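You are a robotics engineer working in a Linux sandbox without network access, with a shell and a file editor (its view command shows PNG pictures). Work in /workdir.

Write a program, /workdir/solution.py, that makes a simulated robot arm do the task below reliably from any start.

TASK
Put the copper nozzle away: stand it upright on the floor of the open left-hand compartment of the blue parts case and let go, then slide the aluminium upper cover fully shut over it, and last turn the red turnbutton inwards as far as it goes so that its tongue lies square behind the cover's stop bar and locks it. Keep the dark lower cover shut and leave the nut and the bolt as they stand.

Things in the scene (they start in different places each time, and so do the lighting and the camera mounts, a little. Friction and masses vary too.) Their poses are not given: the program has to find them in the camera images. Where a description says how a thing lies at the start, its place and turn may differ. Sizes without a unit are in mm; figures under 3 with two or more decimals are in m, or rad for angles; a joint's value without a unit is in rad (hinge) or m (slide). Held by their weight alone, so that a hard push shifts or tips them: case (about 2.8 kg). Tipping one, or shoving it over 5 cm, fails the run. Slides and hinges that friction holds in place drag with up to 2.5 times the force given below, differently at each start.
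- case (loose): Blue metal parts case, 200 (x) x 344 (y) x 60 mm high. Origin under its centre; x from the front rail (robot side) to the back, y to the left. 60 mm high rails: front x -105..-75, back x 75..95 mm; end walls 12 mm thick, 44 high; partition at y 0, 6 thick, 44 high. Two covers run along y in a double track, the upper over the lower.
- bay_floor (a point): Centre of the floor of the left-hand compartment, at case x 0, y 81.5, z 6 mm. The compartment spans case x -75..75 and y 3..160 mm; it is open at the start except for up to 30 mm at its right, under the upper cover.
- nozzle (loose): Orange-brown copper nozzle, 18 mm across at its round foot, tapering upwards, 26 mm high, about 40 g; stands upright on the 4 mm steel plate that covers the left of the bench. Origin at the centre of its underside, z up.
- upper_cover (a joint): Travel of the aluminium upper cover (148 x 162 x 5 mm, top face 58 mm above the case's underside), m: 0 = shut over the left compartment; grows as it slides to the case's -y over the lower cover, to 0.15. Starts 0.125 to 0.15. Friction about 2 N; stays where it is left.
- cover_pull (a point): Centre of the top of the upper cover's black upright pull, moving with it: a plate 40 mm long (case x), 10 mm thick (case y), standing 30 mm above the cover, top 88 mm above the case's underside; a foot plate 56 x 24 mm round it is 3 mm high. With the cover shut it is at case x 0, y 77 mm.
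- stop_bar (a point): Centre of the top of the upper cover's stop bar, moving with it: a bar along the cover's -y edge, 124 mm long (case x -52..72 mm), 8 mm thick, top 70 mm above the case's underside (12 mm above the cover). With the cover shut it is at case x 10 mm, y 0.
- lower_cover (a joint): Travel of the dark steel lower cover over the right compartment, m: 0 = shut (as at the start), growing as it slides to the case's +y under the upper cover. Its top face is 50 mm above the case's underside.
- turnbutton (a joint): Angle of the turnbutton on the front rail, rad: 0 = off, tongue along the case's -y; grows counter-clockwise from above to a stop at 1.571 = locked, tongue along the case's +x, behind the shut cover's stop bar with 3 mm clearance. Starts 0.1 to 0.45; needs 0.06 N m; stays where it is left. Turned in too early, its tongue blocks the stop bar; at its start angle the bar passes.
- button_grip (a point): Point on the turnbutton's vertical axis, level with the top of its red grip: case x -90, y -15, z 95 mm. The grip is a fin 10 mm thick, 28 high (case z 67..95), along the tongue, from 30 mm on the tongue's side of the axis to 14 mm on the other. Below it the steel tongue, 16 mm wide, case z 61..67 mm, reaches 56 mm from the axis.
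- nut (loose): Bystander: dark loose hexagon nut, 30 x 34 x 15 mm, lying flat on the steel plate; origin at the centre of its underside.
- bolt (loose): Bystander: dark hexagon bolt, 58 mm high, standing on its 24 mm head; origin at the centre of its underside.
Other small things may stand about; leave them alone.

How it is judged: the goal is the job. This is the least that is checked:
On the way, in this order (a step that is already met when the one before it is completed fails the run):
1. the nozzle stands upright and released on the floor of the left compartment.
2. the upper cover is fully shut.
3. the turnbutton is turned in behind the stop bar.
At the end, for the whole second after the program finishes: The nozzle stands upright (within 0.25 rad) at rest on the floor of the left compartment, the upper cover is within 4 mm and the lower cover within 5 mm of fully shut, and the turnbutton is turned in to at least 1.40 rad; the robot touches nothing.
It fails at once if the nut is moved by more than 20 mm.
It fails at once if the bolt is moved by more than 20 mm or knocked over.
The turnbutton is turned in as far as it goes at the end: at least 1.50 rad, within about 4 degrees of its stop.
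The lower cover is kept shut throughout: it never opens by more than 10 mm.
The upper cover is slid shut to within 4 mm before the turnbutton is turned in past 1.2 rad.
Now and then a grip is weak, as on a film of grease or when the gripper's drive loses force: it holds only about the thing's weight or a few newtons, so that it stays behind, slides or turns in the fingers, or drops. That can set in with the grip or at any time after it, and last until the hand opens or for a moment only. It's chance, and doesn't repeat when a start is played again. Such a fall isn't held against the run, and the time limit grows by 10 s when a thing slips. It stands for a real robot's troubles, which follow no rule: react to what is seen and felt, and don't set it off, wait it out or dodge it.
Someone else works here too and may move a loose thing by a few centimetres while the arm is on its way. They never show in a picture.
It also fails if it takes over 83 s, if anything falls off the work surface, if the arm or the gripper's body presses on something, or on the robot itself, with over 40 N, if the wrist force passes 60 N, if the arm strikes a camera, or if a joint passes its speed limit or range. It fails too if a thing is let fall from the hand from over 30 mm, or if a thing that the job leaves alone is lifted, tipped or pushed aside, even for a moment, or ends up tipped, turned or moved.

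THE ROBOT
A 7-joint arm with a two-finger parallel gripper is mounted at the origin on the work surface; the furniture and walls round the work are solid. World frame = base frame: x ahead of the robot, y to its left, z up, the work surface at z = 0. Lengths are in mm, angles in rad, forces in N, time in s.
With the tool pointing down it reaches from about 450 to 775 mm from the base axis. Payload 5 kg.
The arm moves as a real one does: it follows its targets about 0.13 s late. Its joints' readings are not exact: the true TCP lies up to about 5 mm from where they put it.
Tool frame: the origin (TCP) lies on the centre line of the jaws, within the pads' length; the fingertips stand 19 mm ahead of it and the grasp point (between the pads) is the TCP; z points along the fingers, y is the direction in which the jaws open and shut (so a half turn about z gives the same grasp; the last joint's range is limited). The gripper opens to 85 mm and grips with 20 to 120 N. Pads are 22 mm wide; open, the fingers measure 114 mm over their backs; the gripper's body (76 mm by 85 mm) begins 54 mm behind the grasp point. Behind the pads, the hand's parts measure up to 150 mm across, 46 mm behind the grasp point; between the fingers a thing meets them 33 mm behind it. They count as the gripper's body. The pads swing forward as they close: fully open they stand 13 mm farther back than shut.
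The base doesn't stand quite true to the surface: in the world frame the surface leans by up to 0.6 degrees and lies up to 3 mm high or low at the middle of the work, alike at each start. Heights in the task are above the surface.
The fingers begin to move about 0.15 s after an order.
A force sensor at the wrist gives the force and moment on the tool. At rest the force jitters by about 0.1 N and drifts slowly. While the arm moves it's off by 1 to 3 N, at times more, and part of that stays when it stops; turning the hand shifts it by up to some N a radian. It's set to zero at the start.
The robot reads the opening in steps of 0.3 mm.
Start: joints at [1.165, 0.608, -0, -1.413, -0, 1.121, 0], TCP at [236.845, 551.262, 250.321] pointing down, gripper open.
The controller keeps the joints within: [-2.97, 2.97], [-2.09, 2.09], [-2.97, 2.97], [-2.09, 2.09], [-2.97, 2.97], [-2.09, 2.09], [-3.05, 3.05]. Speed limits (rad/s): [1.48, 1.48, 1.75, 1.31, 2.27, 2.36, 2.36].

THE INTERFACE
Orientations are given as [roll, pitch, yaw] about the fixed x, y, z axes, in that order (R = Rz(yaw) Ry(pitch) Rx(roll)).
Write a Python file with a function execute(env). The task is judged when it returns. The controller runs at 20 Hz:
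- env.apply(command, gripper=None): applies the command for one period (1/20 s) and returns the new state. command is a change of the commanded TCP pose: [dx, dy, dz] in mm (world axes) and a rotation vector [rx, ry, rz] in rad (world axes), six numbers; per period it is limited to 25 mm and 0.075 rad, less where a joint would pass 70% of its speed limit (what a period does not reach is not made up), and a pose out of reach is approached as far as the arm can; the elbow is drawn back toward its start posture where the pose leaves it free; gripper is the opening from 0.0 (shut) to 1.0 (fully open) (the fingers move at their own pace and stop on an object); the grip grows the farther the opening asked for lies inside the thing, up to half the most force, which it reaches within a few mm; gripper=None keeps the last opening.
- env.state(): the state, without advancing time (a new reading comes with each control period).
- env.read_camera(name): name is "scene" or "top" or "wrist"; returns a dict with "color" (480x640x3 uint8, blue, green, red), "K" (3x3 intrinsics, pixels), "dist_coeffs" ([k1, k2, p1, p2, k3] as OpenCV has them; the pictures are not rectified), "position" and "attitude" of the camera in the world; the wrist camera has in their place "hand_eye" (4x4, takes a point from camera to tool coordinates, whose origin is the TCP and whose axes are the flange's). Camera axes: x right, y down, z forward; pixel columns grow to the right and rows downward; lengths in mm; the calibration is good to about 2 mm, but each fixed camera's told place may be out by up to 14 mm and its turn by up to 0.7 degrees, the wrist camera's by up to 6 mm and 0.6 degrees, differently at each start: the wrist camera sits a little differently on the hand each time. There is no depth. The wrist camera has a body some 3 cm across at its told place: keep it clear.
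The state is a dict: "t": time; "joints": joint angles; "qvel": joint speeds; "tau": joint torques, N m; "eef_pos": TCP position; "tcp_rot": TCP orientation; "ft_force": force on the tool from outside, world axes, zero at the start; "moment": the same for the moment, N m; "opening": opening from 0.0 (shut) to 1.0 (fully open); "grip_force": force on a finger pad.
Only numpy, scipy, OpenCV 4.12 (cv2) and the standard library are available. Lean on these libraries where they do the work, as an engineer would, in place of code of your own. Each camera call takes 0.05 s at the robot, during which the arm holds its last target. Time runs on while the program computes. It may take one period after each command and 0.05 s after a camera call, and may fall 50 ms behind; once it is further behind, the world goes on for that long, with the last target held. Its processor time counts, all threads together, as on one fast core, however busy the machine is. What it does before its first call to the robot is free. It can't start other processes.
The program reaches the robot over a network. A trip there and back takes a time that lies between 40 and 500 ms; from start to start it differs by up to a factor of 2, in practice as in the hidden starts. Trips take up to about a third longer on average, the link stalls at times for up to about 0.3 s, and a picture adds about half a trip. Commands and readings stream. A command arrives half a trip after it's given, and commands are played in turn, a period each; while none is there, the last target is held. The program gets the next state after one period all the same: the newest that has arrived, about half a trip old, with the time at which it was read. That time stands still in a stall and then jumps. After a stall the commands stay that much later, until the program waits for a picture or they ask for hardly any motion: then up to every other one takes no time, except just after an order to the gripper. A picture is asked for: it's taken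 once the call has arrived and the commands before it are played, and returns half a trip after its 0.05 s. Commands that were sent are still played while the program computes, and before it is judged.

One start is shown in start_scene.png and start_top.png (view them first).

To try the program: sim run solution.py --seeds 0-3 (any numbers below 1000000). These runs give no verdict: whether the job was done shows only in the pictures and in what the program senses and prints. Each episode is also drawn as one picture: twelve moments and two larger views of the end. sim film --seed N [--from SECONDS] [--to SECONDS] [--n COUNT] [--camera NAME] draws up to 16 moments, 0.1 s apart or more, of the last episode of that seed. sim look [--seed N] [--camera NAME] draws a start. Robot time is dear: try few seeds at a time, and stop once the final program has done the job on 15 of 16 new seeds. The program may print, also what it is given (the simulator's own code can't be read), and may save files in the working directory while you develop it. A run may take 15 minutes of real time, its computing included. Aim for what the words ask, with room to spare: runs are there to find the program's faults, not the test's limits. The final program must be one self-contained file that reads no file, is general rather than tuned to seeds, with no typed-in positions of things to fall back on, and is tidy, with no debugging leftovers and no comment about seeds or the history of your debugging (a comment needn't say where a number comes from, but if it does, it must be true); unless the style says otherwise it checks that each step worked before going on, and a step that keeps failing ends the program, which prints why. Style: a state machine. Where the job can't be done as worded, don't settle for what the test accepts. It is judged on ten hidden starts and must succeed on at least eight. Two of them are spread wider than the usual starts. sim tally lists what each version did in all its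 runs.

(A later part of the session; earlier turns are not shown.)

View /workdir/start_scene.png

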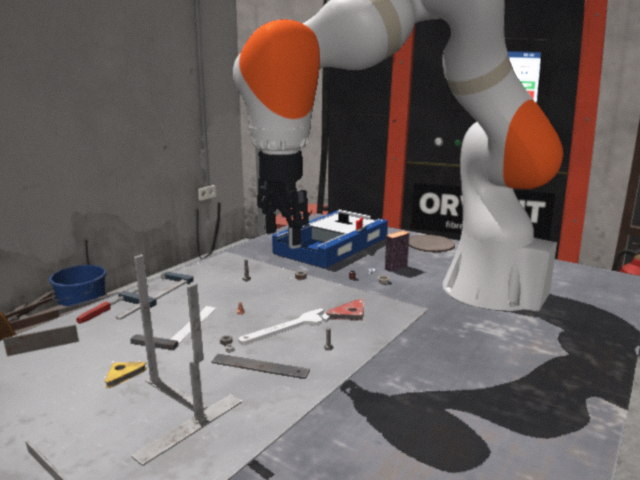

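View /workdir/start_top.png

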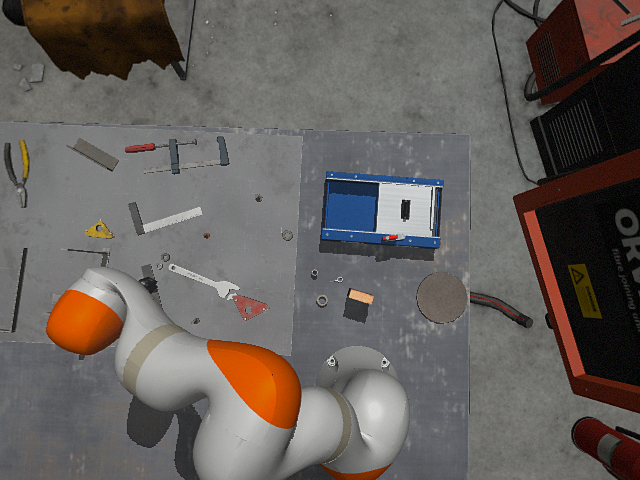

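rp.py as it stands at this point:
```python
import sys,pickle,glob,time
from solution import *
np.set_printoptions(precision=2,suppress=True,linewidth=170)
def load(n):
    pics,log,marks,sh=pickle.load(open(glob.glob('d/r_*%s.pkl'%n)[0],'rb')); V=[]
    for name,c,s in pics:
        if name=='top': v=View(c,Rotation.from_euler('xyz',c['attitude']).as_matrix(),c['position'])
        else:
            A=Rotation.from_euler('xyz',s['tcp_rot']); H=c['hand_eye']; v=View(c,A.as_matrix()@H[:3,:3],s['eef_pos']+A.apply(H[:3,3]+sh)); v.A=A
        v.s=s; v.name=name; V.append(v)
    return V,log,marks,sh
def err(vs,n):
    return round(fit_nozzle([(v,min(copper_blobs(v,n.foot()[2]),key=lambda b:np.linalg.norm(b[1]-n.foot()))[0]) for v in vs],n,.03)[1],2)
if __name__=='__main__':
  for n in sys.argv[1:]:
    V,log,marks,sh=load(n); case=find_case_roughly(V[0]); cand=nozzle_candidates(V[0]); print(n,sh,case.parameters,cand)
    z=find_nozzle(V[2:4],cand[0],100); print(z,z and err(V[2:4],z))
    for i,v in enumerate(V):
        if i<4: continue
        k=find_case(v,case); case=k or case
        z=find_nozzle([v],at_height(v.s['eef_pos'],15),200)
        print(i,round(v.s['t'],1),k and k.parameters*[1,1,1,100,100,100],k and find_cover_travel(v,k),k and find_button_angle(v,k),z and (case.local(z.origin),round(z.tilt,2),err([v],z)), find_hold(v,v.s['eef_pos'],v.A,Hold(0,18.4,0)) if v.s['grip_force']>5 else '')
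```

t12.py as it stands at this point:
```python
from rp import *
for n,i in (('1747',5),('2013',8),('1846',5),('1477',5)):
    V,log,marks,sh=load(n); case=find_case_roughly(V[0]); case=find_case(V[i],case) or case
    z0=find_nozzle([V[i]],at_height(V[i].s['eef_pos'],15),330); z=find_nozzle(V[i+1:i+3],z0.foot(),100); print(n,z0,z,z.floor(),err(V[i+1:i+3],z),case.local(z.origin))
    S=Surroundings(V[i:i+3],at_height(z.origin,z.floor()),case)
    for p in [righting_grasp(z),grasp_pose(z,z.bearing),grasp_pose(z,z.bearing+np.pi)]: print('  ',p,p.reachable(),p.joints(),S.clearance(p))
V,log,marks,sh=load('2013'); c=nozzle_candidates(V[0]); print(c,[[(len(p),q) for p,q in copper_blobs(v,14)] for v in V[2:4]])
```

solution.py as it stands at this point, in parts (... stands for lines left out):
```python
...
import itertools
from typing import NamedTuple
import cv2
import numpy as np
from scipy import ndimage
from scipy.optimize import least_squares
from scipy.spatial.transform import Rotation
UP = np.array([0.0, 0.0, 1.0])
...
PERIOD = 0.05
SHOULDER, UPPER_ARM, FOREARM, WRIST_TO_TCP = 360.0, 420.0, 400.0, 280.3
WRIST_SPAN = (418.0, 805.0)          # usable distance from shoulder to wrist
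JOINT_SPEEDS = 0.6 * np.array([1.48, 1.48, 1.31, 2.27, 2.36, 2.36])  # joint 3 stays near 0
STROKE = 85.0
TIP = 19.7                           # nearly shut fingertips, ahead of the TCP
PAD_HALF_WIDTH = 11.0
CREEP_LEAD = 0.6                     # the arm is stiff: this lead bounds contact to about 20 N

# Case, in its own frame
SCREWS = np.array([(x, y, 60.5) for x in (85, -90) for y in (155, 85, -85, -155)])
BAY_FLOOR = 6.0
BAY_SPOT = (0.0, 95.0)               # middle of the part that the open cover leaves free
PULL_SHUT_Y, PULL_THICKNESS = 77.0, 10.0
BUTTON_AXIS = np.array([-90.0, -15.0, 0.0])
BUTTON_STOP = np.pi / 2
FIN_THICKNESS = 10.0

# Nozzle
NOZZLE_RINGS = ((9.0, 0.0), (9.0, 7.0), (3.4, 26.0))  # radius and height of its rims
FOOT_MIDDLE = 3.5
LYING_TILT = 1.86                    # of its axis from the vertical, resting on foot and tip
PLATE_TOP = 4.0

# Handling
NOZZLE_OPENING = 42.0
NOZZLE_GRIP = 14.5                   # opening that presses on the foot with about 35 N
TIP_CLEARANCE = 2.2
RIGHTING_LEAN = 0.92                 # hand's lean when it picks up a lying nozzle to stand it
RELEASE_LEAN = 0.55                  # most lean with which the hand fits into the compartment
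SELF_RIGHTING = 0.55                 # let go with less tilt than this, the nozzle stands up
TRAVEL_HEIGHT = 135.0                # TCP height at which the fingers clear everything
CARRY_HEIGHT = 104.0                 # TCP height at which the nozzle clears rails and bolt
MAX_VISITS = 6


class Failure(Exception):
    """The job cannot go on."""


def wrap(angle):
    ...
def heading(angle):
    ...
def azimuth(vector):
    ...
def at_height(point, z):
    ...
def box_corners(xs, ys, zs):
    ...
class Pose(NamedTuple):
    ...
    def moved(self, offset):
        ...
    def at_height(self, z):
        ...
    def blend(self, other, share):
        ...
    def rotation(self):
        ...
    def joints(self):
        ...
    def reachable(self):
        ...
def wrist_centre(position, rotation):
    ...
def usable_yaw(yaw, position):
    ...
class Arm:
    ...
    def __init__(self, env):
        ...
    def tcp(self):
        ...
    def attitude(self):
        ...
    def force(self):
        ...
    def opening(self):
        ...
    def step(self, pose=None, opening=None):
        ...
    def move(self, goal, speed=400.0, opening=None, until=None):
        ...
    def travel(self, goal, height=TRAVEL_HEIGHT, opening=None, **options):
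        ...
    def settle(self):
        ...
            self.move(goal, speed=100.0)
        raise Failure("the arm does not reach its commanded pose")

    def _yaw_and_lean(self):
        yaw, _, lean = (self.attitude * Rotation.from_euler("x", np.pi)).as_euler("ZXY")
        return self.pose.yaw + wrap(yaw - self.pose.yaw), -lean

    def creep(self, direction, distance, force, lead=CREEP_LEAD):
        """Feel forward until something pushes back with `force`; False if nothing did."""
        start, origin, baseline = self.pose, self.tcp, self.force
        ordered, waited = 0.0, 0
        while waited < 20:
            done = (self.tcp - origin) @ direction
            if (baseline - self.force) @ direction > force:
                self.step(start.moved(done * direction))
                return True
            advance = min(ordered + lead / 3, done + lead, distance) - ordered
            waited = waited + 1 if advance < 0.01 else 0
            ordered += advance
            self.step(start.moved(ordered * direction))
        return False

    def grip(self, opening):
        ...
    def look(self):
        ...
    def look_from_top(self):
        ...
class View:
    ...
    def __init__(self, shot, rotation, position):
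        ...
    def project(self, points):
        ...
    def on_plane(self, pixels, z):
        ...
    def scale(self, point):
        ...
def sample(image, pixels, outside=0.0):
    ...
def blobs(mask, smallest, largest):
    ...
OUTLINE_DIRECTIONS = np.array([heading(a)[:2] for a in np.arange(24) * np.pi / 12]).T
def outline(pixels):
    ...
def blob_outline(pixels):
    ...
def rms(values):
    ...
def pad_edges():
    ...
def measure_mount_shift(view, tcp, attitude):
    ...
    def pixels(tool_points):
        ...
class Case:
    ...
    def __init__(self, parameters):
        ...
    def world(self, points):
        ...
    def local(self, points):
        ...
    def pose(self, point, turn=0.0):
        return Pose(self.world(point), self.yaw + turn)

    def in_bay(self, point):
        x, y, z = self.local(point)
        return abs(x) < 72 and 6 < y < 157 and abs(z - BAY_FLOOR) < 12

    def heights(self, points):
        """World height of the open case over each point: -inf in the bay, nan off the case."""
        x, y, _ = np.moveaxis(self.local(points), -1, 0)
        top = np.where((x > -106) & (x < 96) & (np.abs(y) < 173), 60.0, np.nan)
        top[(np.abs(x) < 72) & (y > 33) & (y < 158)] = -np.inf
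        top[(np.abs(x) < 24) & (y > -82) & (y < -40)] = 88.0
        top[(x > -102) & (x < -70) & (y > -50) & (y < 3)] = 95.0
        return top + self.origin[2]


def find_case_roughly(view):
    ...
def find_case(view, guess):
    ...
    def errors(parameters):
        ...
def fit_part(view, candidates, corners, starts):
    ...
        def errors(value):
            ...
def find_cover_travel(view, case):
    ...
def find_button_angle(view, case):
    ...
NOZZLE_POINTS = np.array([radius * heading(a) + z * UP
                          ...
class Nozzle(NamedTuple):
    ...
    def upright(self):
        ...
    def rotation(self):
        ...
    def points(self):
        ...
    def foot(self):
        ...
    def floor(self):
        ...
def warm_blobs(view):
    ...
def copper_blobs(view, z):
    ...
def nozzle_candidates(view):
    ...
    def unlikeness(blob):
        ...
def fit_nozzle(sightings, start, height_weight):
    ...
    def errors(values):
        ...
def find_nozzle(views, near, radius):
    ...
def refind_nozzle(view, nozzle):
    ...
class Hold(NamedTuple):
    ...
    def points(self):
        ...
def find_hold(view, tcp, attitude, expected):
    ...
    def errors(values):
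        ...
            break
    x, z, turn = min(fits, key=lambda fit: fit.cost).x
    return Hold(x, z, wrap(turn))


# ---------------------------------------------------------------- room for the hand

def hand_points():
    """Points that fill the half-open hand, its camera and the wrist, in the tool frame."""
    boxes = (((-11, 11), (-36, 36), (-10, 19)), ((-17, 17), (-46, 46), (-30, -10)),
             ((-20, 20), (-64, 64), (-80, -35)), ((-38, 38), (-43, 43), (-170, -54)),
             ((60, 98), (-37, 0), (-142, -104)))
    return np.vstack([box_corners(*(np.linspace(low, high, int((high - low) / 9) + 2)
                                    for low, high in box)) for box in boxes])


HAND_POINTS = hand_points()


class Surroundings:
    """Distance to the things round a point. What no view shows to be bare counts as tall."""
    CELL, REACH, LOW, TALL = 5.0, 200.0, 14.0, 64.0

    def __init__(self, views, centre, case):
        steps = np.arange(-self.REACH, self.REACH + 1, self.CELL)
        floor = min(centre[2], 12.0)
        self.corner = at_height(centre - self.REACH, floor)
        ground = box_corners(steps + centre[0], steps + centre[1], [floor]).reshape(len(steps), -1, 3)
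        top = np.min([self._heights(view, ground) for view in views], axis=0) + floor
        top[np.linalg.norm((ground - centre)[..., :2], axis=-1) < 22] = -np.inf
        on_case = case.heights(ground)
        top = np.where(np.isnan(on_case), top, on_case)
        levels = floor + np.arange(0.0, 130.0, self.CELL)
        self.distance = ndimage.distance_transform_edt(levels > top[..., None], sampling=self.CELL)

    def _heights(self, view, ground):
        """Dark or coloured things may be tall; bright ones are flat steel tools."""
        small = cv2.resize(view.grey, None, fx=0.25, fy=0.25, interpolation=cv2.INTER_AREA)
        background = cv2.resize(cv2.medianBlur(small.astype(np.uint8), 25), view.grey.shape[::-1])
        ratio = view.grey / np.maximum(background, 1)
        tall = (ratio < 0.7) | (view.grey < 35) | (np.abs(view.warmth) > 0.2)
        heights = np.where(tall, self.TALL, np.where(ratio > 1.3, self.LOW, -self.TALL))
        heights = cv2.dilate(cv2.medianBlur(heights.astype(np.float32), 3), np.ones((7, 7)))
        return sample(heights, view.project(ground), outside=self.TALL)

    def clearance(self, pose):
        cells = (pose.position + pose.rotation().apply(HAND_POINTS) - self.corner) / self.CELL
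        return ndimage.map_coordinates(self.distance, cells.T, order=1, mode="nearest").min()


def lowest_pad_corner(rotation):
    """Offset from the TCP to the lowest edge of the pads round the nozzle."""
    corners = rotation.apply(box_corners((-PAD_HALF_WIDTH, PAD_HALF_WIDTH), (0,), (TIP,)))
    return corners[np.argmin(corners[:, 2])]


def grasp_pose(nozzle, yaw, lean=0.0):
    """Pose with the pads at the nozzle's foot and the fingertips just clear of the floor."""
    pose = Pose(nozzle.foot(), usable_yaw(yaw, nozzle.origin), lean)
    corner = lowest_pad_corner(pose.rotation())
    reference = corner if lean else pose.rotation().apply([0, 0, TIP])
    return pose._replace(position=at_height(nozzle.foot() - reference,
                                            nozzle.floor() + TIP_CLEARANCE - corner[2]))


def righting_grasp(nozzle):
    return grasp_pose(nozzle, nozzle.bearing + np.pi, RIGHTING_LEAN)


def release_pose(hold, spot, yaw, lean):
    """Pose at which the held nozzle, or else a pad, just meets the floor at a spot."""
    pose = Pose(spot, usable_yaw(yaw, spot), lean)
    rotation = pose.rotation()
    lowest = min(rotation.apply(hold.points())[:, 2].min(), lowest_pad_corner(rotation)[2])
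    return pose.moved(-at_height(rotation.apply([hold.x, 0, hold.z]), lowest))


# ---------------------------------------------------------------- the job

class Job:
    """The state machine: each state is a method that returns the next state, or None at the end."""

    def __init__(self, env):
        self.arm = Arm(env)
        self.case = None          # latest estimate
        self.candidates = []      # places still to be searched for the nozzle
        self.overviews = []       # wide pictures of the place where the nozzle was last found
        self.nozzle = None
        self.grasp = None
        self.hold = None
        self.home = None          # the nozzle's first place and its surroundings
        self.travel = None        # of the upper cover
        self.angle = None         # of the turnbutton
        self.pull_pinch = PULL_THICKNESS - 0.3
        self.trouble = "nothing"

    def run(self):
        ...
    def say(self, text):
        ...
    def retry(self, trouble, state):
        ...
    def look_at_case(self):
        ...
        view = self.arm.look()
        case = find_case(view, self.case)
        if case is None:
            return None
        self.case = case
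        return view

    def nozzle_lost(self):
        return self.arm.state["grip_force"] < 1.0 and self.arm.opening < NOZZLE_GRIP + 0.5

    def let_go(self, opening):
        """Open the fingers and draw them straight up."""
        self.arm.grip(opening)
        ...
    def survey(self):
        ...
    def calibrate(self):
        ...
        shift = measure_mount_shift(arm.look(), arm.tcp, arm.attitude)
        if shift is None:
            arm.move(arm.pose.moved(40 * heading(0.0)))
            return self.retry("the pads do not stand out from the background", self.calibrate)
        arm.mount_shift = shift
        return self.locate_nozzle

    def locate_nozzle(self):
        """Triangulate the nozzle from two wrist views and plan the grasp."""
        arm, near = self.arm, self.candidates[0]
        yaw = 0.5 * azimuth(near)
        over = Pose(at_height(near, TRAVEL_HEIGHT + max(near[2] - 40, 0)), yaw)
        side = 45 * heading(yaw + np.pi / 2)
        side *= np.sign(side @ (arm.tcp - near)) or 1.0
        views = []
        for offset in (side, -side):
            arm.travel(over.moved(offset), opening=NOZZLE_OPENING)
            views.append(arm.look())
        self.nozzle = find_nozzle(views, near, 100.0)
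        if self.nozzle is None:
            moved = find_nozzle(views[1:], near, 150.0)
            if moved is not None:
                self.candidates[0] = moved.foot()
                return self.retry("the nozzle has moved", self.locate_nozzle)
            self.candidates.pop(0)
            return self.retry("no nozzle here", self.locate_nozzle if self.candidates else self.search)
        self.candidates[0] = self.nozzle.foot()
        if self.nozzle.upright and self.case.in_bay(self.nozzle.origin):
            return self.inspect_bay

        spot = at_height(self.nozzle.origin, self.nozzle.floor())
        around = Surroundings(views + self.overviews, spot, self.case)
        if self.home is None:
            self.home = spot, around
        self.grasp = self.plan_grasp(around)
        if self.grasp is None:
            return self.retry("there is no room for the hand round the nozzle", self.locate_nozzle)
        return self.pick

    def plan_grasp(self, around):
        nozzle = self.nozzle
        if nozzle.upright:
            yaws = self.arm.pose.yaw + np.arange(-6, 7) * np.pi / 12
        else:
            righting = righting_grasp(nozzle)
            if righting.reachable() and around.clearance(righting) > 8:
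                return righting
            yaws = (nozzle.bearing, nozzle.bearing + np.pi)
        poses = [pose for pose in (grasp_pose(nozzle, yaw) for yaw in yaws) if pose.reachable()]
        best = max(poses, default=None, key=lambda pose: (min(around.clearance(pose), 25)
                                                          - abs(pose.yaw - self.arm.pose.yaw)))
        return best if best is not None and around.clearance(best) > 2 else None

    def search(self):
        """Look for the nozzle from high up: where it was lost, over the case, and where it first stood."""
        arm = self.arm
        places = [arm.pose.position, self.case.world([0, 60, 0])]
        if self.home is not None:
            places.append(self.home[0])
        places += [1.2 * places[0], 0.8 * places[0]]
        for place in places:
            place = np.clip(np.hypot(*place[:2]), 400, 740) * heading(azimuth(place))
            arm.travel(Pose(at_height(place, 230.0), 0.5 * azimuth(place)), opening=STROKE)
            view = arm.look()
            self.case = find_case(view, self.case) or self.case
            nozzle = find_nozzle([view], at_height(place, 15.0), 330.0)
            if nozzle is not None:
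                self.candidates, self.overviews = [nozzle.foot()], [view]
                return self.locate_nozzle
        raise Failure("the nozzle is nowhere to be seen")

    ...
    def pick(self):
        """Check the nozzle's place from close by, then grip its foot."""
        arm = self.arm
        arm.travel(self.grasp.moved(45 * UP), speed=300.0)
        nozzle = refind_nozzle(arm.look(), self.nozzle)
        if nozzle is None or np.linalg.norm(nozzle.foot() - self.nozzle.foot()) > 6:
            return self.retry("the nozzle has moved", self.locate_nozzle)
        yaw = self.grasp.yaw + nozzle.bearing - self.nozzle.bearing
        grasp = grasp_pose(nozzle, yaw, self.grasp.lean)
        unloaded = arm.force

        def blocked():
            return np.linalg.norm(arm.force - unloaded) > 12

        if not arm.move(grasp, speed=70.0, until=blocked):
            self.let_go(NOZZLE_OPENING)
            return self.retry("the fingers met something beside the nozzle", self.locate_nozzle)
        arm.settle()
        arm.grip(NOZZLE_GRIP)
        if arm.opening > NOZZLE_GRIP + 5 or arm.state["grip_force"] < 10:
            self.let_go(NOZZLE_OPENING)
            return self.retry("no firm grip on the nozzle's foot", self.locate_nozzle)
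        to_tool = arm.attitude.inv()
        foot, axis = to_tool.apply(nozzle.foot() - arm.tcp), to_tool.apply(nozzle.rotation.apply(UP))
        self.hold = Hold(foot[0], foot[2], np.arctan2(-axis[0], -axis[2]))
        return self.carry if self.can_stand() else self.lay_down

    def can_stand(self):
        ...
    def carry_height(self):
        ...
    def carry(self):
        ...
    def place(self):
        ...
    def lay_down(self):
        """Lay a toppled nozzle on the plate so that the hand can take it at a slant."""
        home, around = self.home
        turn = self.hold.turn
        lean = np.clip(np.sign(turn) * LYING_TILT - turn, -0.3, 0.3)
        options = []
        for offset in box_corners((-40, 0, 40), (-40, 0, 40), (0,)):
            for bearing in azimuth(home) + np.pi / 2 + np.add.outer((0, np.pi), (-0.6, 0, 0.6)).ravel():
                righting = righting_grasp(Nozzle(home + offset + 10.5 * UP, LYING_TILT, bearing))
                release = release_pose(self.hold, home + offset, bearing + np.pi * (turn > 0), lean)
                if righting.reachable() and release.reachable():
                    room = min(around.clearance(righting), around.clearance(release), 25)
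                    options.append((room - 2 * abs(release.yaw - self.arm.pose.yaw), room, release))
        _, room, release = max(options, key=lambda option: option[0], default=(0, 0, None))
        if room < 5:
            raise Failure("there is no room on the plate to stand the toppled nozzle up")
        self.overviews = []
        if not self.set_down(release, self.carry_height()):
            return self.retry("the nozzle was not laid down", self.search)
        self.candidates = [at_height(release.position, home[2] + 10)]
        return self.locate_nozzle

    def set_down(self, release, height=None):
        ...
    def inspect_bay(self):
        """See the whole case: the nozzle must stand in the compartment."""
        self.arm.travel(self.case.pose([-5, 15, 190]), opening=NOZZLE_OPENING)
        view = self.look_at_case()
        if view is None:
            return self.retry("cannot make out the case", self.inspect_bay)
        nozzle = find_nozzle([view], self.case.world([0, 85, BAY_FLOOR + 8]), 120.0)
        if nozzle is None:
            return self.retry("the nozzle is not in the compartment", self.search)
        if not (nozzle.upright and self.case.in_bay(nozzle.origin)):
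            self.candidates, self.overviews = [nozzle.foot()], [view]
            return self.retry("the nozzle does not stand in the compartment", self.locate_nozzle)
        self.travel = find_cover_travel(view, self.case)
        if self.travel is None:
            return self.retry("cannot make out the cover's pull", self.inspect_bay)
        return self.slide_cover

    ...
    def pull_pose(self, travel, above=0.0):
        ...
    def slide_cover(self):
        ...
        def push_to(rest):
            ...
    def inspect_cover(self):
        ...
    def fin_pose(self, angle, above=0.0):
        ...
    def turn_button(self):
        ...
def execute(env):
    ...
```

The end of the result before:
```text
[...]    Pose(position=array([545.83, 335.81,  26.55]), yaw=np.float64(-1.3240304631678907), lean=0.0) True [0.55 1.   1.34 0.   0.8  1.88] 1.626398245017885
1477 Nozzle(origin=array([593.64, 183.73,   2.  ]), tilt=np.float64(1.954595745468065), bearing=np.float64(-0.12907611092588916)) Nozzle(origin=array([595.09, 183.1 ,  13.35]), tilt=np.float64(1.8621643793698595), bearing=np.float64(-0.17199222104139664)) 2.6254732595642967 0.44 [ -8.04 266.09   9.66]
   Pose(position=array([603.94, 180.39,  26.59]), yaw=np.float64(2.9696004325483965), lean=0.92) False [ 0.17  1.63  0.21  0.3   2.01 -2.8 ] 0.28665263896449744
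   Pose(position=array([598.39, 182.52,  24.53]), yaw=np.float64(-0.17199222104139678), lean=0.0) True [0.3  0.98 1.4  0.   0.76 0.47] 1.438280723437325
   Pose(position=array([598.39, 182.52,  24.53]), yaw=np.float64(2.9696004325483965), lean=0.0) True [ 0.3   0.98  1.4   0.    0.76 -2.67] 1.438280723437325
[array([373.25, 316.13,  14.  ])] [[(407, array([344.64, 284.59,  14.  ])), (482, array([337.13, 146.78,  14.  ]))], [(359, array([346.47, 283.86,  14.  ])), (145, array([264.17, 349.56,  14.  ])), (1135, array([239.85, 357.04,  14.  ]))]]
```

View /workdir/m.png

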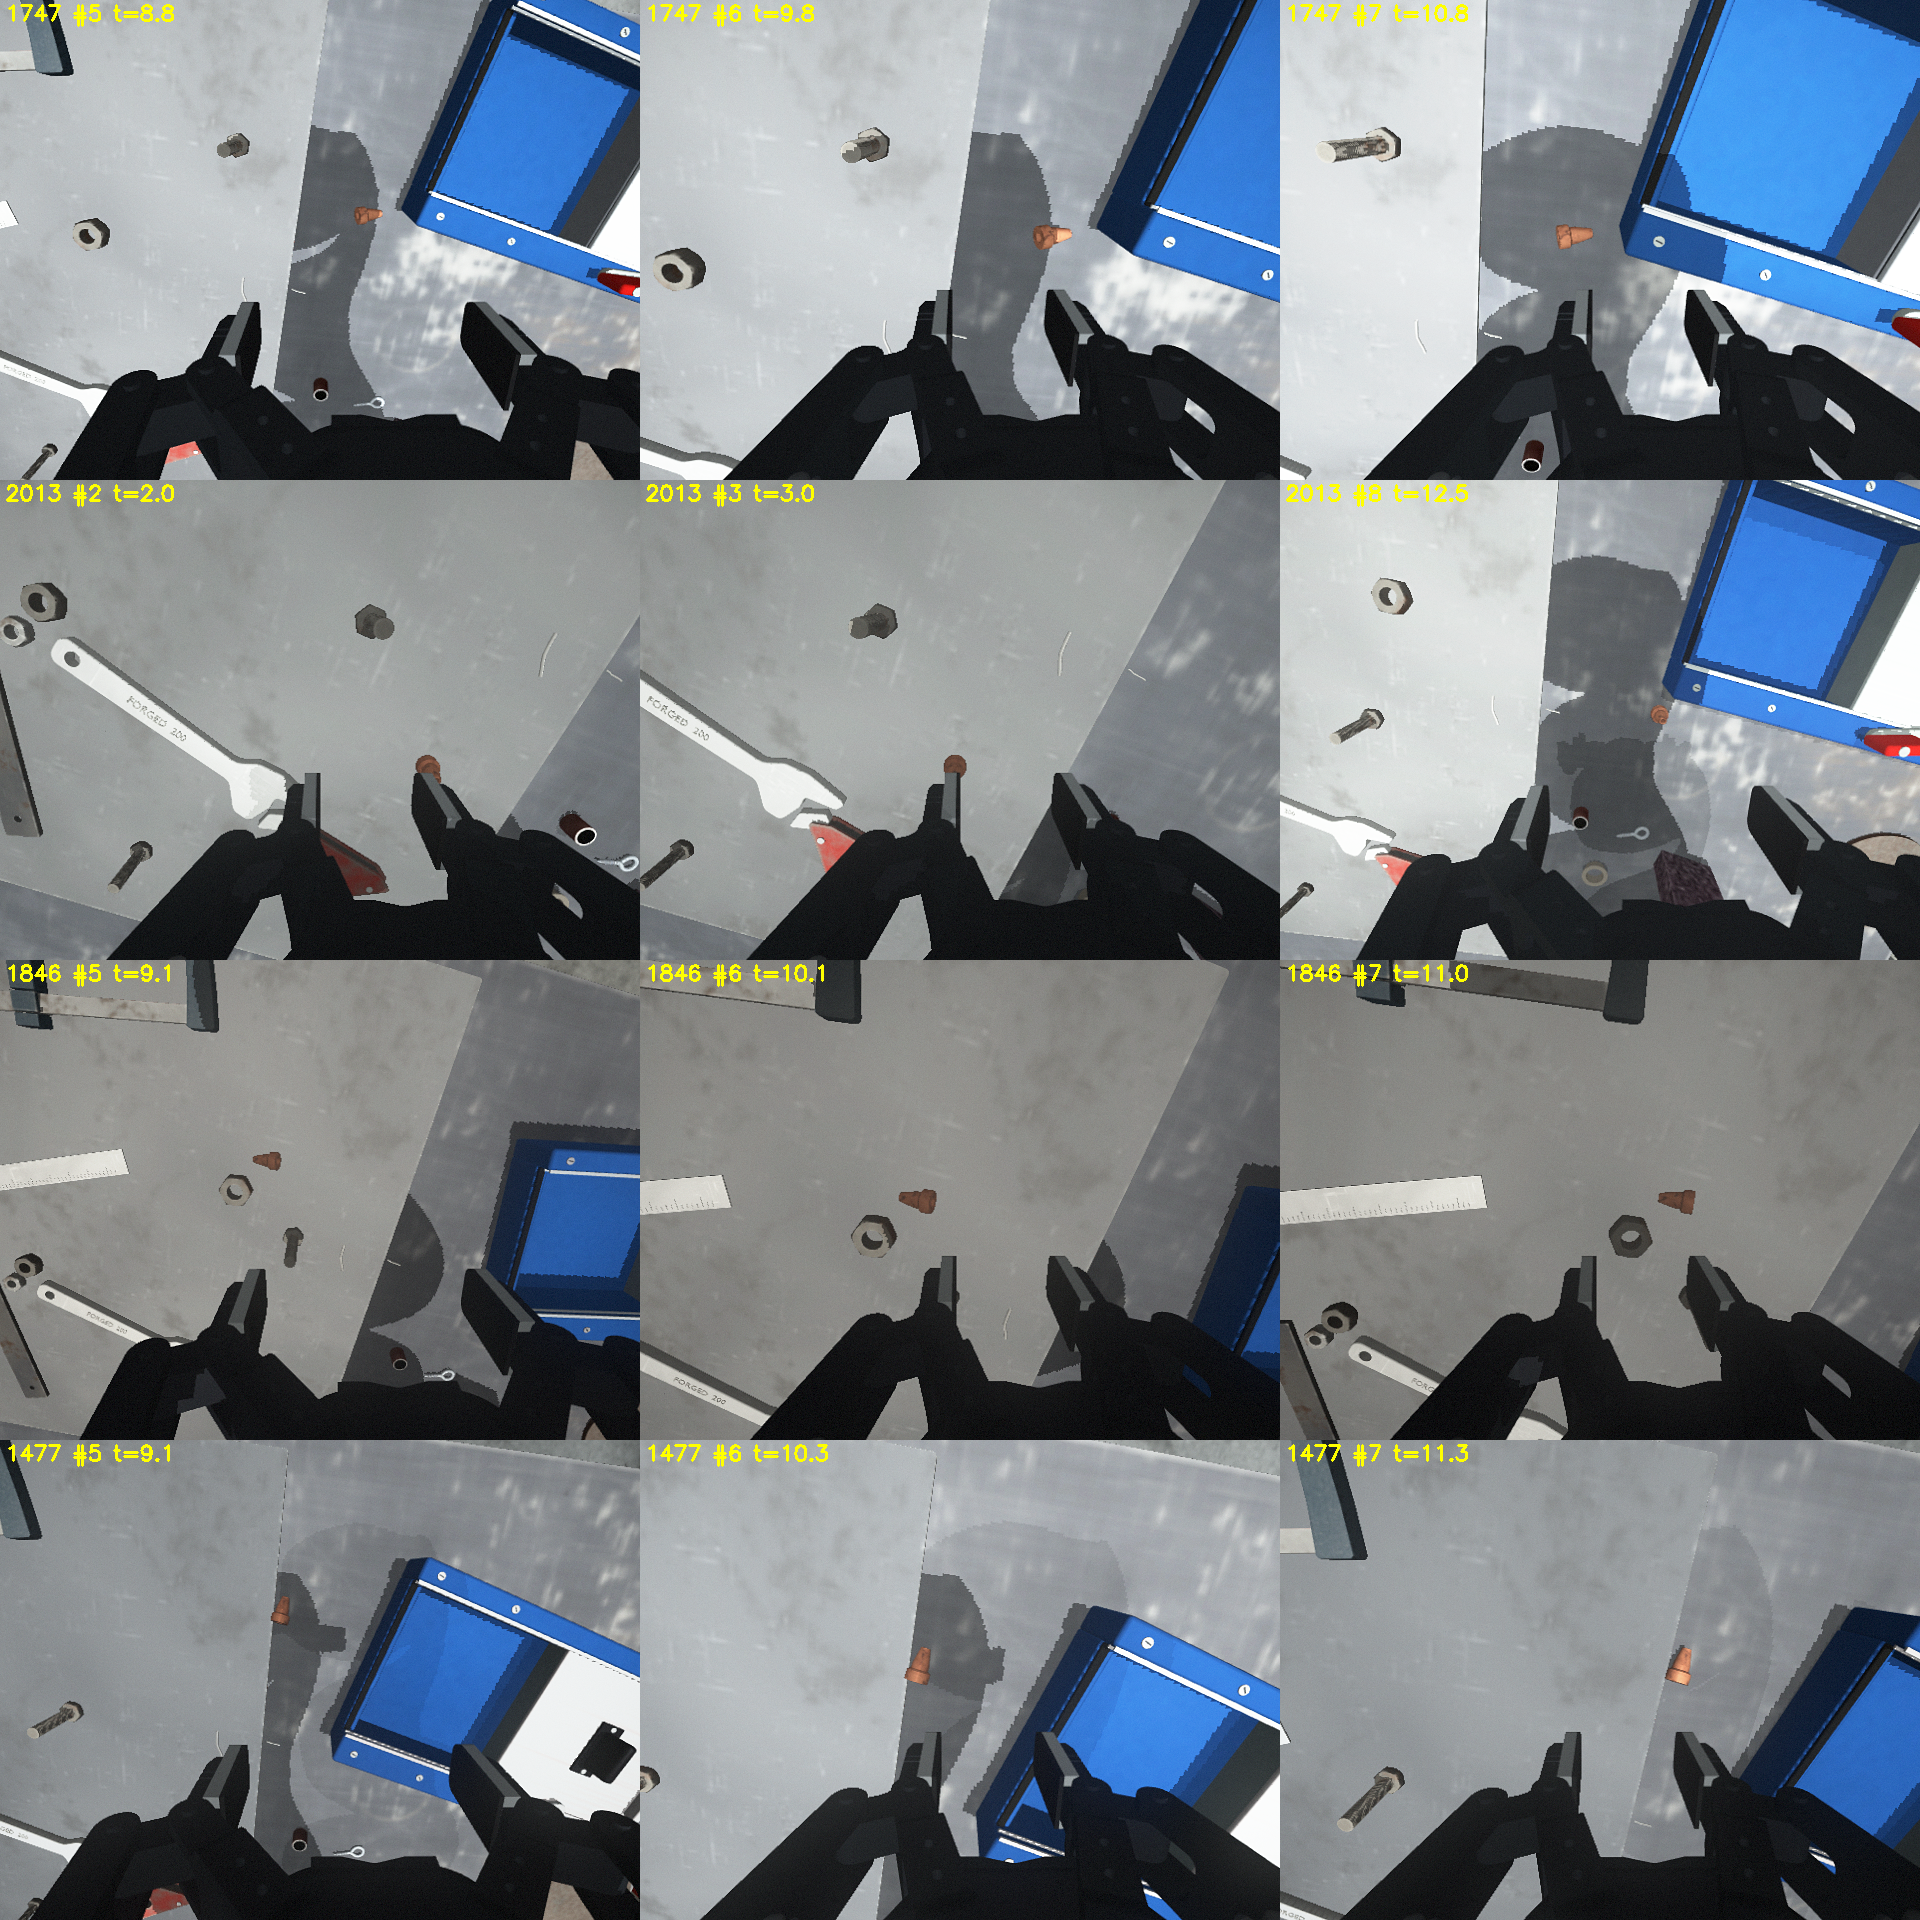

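```bash
cd /workdir; python3 - <<'E'
s=open('solution.py').read()
a=s.index("def hand_points"); b=s.index("def lowest_pad_corner")
s=s[:a]+'''def hand_points():
    """Points that fill the hand (at the grasping opening) and its camera, in the tool frame."""
    boxes = (((-11, 11), (-22, 22), (7, 19)), ((-13, 13), (-30, 30), (-12, 7)),
             ((-18, 18), (-44, 44), (-30, -12)), ((-20, 20), (-66, 66), (-80, -32)),
             ((-38, 38), (-43, 43), (-150, -54)), ((60, 98), (-37, 0), (-142, -104)))
    return np.vstack([box_corners(*(np.linspace(low, high, int((high - low) / 8) + 2)
                                    for low, high in box)) for box in boxes])


HAND_POINTS = hand_points()


def disc(size):
    return cv2.getStructuringElement(cv2.MORPH_ELLIPSE, (int(size) | 1,) * 2)


def clutter(view, floor):
    """Masks: where the hand leaves the bench in sight, dark or coloured things, bright things.

    A thing is smaller than 45 mm one way and stands out on all sides, as a broad shadow does not.
    """
    scale = view.K[0, 0] / (view.position[2] - floor)
    grey = cv2.blur(view.grey, (3, 3))
    small = cv2.resize(grey, None, fx=0.25, fy=0.25, interpolation=cv2.INTER_AREA)
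    lighter, darker = (cv2.resize(cv2.morphologyEx(small, kind, disc(45 * scale / 4)), grey.shape[::-1])
                       for kind in (cv2.MORPH_CLOSE, cv2.MORPH_OPEN))
    labels, _ = ndimage.label(grey < 36)
    hand = np.isin(labels, labels[-3][labels[-3] > 0])
    hand = cv2.dilate(hand.astype(np.uint8), disc(25))
    dark = ((grey < 0.7 * lighter) & (grey < 1.4 * darker + 0.2 * lighter)) | (np.abs(view.warmth) > 0.2)
    for pixels, _ in copper_blobs(view, floor + 10):
        own = np.zeros_like(hand)
        own[pixels[:, 1], pixels[:, 0]] = 1
        dark &= cv2.dilate(own, disc(7)) == 0
    dark = cv2.morphologyEx(dark.astype(np.uint8), cv2.MORPH_OPEN, np.ones((2, 2)))
    dark = cv2.dilate(cv2.morphologyEx(dark, cv2.MORPH_CLOSE, disc(22 * scale)), disc(2 * scale))
    return np.float32(hand == 0), np.float32(dark), np.float32(grey > 1.35 * darker)


class Surroundings:
    """Distance to the things round a point on some floor. What no view shows counts as tall."""
    CELL, REACH, TALL, FLAT = 4.0, 180.0, 62.0, 8.0

    def __init__(self, views, centre, case, cover_travel):
        steps = np.arange(-self.REACH, self.REACH + 1, self.CELL)
        bench = min(centre[2], 10.0)
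        self.corner = at_height(centre - self.REACH, centre[2])
        ground = box_corners(steps + centre[0], steps + centre[1], [bench]).reshape(len(steps), -1, 3)
        seen, dark, bright = np.zeros((3, *ground.shape[:2]))
        for view in views:
            in_sight, is_dark, is_bright = (sample(mask, view.project(ground)) > 0.5
                                            for mask in clutter(view, bench))
            seen += in_sight
            dark += in_sight & is_dark
            bright += in_sight & is_bright
        on_case = case.heights(ground, cover_travel)
        top = np.where(dark >= 0.7 * seen, bench + self.TALL, -np.inf)
        self.top = np.where(np.isnan(on_case), top, on_case)
        self.top[self.top < centre[2] + 5] = -np.inf
        levels = centre[2] + np.arange(0.0, 120.0, self.CELL)
        self.solid = ndimage.distance_transform_edt(levels > self.top[..., None], sampling=self.CELL)
        self.flat = ndimage.distance_transform_edt((bright <= 0.7 * seen) | ~np.isnan(on_case),
                                                   sampling=self.CELL)

    def _cells(self, pose):
        return (pose.position + pose.rotation().apply(HAND_POINTS) - self.corner) / self.CELL

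    def clearance(self, pose):
        """Least distance between the hand and anything tall."""
        return ndimage.map_coordinates(self.solid, self._cells(pose).T, order=1, mode="nearest").min()

    def merit(self, pose):
        """Clearance up to an ample amount, and a little for keeping off flat bright tools."""
        cells = self._cells(pose)
        low = cells[cells[:, 2] < (self.FLAT + 6) / self.CELL, :2]
        flat = ndimage.map_coordinates(self.flat, low.T, order=1, mode="nearest").min(initial=10)
        return min(self.clearance(pose), 20) + 0.5 * flat


'''+s[b:]
s=s.replace('''    def heights(self, points):''','''    def heights(self, points, cover_travel):''')
s=s.replace('''        top[(np.abs(x) < 72) & (y > 33) & (y < 158)] = -np.inf
        top[(np.abs(x) < 24) & (y > -82) & (y < -40)] = 88.0
''','''        top[(np.abs(x) < 72) & (y > 159 - cover_travel) & (y < 159)] = -np.inf
        top[(np.abs(x) < 22) & (np.abs(y - PULL_SHUT_Y + cover_travel) < 8)] = 88.0
''')
s=s.replace('''def grasp_pose(nozzle, yaw, lean=0.0):
    """Pose with the pads at the nozzle's foot and the fingertips just clear of the floor."""''','''def grasp_pose(nozzle, yaw, lean=0.0, offset=0.0):
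    """Pose with the pads at the nozzle's foot, or a little across it, their tips just off the floor."""''')
s=s.replace("at_height(nozzle.foot() - reference,","at_height(nozzle.foot() - reference + offset * heading(yaw),")
s=s.replace("NOZZLE_OPENING = 42.0\n","LOOK_OPENING, GRASP_OPENING = 45.0, 29.0\n")
s=s.replace("RIGHTING_LEAN = 0.92","LEAST_CLEARANCE = 3.5\nRIGHTING_LEAN = 0.92")

a=s.index("    def locate_nozzle(self"); b=s.index("    def search(self")
s=s[:a]+'''    def locate_nozzle(self):
        """Triangulate the nozzle from two wrist views and plan the grasp."""
        arm, near = self.arm, self.candidates[0]
        yaw = 0.5 * azimuth(near) + self.view_turn
        over = Pose(at_height(near - 25 * heading(yaw), TRAVEL_HEIGHT + max(near[2] - 40, 0)), yaw)
        side = 45 * heading(yaw + np.pi / 2)
        side *= np.sign(side @ (arm.tcp - near)) or 1.0
        for offset in (side, -side):
            arm.travel(over.moved(offset), opening=STROKE)
            self.look_around()
        views = self.views[-2:]
        self.nozzle = find_nozzle(views, near, 100.0)
        if self.nozzle is None:
            moved = find_nozzle(views[1:], near, 150.0)
            if moved is not None:
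                self.candidates[0] = moved.foot()
                return self.retry("the nozzle has moved", self.locate_nozzle)
            self.candidates.pop(0)
            return self.retry("no nozzle here", self.locate_nozzle if self.candidates else self.search)
        self.candidates[0] = self.nozzle.foot()
        if self.nozzle.upright and self.case.in_bay(self.nozzle.origin):
            return self.inspect_bay

        spot = at_height(self.nozzle.origin, self.nozzle.floor())
        if self.home is None:
            self.home = spot
        self.grasp = self.plan_grasp(self.surroundings(spot))
        if self.grasp is None:
            self.view_turn = -0.9 if self.view_turn > 0 else 0.9
            return self.retry("there is no room for the hand round the nozzle", self.locate_nozzle)
        return self.pick

    def plan_grasp(self, around):
        """Yaw, lean and offset of the best grasp; a lying nozzle is taken at a slant where that fits."""
        nozzle, yaw_now = self.nozzle, self.arm.pose.yaw
        if nozzle.upright:
            yaws = [(yaw_now + turn, 0.0) for turn in np.arange(-6, 7) * np.pi / 12]
        else:
            righting = righting_grasp(nozzle)
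            if righting.reachable() and around.clearance(righting) > 8:
                return righting.yaw, righting.lean, 0.0
            yaws = [(nozzle.bearing + flip + skew, 20 * abs(skew))
                    for flip in (0, np.pi) for skew in (0, -0.3, 0.3)]
        options = []
        for (yaw, penalty), offset in itertools.product(yaws, (0.0, -5.0, 5.0)):
            pose = grasp_pose(nozzle, yaw, 0.0, offset)
            if pose.reachable() and around.clearance(pose) > LEAST_CLEARANCE:
                penalty += abs(offset) + 2 * abs(pose.yaw - yaw_now)
                options.append((around.merit(pose) - penalty, (pose.yaw, 0.0, offset)))
        return max(options, default=(0, None))[1]

'''+s[b:]
s=s.replace('''            view = arm.look()
            self.case = find_case(view, self.case) or self.case
            nozzle = find_nozzle([view], at_height(place, 15.0), 330.0)
            if nozzle is not None:
                self.candidates, self.overviews = [nozzle.foot()], [view]
''','''            nozzle = find_nozzle([self.look_around()], at_height(place, 15.0), 330.0)
            if nozzle is not None:
                self.candidates = [nozzle.foot()]
''').replace("places.append(self.home[0])","places.append(self.home)")
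s=s.replace("self.candidates, self.overviews = [nozzle.foot()], [view]","self.candidates = [nozzle.foot()]")
s=s.replace("        self.overviews = []       # wide pictures of the place where the nozzle was last found\n","        self.views = []           # wrist pictures of the bench, for the map of obstacles\n        self.view_turn = 0.0      # changed to move the hand and its shadow out of the way\n")
s=s.replace("the nozzle's first place and its surroundings","the nozzle's first place")
s=s.replace("        self.grasp = None\n","        self.grasp = None         # yaw, lean and offset\n")
s=s.replace("        self.travel = None        # of the upper cover","        self.travel = LEAST_START_TRAVEL  # of the upper cover")
s=s.replace("BUTTON_AXIS = np","LEAST_START_TRAVEL = 125.0\nBUTTON_AXIS = np")
s=s.replace('''    def nozzle_lost(self):''','''    def look_around(self):
        """Wrist picture that is kept for the map; updates the case and its cover if they are in it."""
        view = self.arm.look()
        self.views.append(view)
        case = find_case(view, self.case)
        if case is not None:
            self.case = case
            self.travel = find_cover_travel(view, case) or self.travel
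        return view

    def surroundings(self, spot):
        nearest = sorted(self.views, key=lambda view: np.linalg.norm((view.position - spot)[:2]))
        return Surroundings(nearest[:6], spot, self.case, self.travel)

    def nozzle_lost(self):''')
a=s.index("        arm.travel(self.grasp.moved"); b=s.index("        arm.grip(NOZZLE_GRIP)")
s=s[:a]+'''        yaw, lean, offset = self.grasp
        arm.travel(grasp_pose(self.nozzle, yaw, lean, offset).moved(55 * UP), speed=300.0,
                   opening=LOOK_OPENING)
        nozzle = refind_nozzle(arm.look(), self.nozzle)
        if nozzle is None or np.linalg.norm(nozzle.foot() - self.nozzle.foot()) > 6:
            return self.retry("the nozzle has moved", self.locate_nozzle)
        grasp = grasp_pose(nozzle, yaw + nozzle.bearing - self.nozzle.bearing, lean, offset)
        unloaded = arm.force
        if not arm.move(grasp.moved(5 * UP), speed=70.0, opening=GRASP_OPENING,
                        until=lambda: np.linalg.norm(arm.force - unloaded) > 10):
            self.let_go(GRASP_OPENING)
            return self.retry("the fingers met something beside the nozzle", self.locate_nozzle)
        arm.settle()
        if arm.creep(-UP, 5.0, 3.0, patience=5):
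            arm.move(arm.pose.moved(1.8 * UP))  # the pads swing forward as they close
        arm.settle()
'''+s[b:]
s=s.replace("self.let_go(NOZZLE_OPENING)","self.let_go(GRASP_OPENING)").replace("opening=NOZZLE_OPENING","opening=LOOK_OPENING")
s=s.replace("lead=CREEP_LEAD):","lead=CREEP_LEAD, patience=20):").replace("while waited < 20:","while waited < (patience if ordered >= distance else 40):")
s=s.replace("home, around = self.home\n","home, around = self.home, self.surroundings(self.home)\n")
a=s.index("                    room = min(around"); b=s.index("        if not self.set_down(release, self.carry_height())")
s=s[:a]+'''                    if min(around.clearance(righting), around.clearance(release)) > 10:
                        options.append((around.merit(righting) + around.merit(release)
                                        - 4 * abs(release.yaw - self.arm.pose.yaw), release))
        if not options:
            raise Failure("there is no room on the plate to stand the toppled nozzle up")
        _, release = max(options, key=lambda option: option[0])
'''+s[b:]
s=s.replace("""        self.travel = find_cover_travel(view, self.case)
        if self.travel is None:
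            return self.retry("cannot make out the cover's pull", self.inspect_bay)
""","""        travel = find_cover_travel(view, self.case)
        if travel is None:
            return self.retry("cannot make out the cover's pull", self.inspect_bay)
        self.travel = travel
""")
s=s.replace("MAX_VISITS = 6","MAX_VISITS = 8")
open('solution.py','w').write(s)
E
cat > t12.py <<'E'
from rp import *
ims=[]
def show(S,poses=()):
    im=np.full(S.top.shape+(3,),230,np.uint8); im[S.flat==0]=(120,220,220); im[S.top>0]=(60,60,60)
    im=cv2.resize(im,None,fx=5,fy=5,interpolation=0)
    for p in poses:
        c=S._cells(p); 
        for q in c[c[:,2]<15]: cv2.circle(im,(int(q[1]*5+2),int(q[0]*5+2)),1,(0,0,255),-1)
    cv2.circle(im,(227,227),11,(0,128,255),2); ims.append(cv2.copyMakeBorder(im[::-1,::-1],2,2,2,2,0))
class A: pose=Pose(np.zeros(3),0.2)
for n,idx in (('1747',[5,6,7]),('2013',[8,9,10]),('1846',[5,6,7]),('1477',[5,6,7]),('1747',[2,3]),('1846',[2,3]),('1477',[2,3]),('1717',[2,3]),('4789',[2,3]),('4073',[2,3]),('1678',[2,3]),('1808',[2,3])):
    V,log,marks,sh=load(n); case=find_case_roughly(V[0]); vs=[V[i] for i in idx]
    for v in vs: case=find_case(v,case) or case
    z=find_nozzle(vs[-2:],at_height(vs[-1].s['eef_pos'],15),120)
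    t=time.process_time(); S=Surroundings(vs,at_height(z.origin,z.floor()),case,125)
    j=Job.__new__(Job); j.arm=A; j.nozzle=z; g=j.plan_grasp(S); print(n,g,g and S.clearance(grasp_pose(z,*g)),time.process_time()-t); show(S,[grasp_pose(z,*g)] if g else [])
cv2.imwrite('m.png',np.vstack([np.hstack(ims[i:i+4]) for i in (0,4,8)]))
E
python3 t12.py
```

View /workdir/m.png

```text
1747 (np.float64(1.7292949333761138), 0.0, 0.0) 13.767776565370868 0.6722785240000002
2013 (np.float64(-0.3235987755982989), 0.0, -5.0) 5.679327821525705 0.2816455590000002
1846 (np.float64(-1.0236288311719404), 0.0, 0.0) 14.458667227366558 0.24959504899999985
1477 (np.float64(-0.17210956318030945), 0.0, 0.0) 26.20278912927303 0.23449394600000062
1747 (np.float64(0.4617993877991492), 0.0, 0.0) 14.11201398788078 0.22085784599999947
1846 (np.float64(-0.32359877559829875), 0.0, 0.0) 15.984987946192508 0.3195048549999999
1477 (np.float64(0.4617993877991492), 0.0, 0.0) 19.127581977044215 0.27948964499999995
1717 None None 0.24302325500000066
4789 (np.float64(0.4617993877991494), 0.0, 0.0) 21.210827037107848 0.29101510899999994
4073 (np.float64(0.723598775598299), 0.0, 0.0) 18.12529131757193 0.3425744779999995
1678 (np.float64(0.19999999999999984), 0.0, 0.0) 28.255994149896583 0.30862636100000174
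1808 (np.float64(0.4617993877991493), 0.0, 0.0) 19.73888629121434 0.3000447820000005
```

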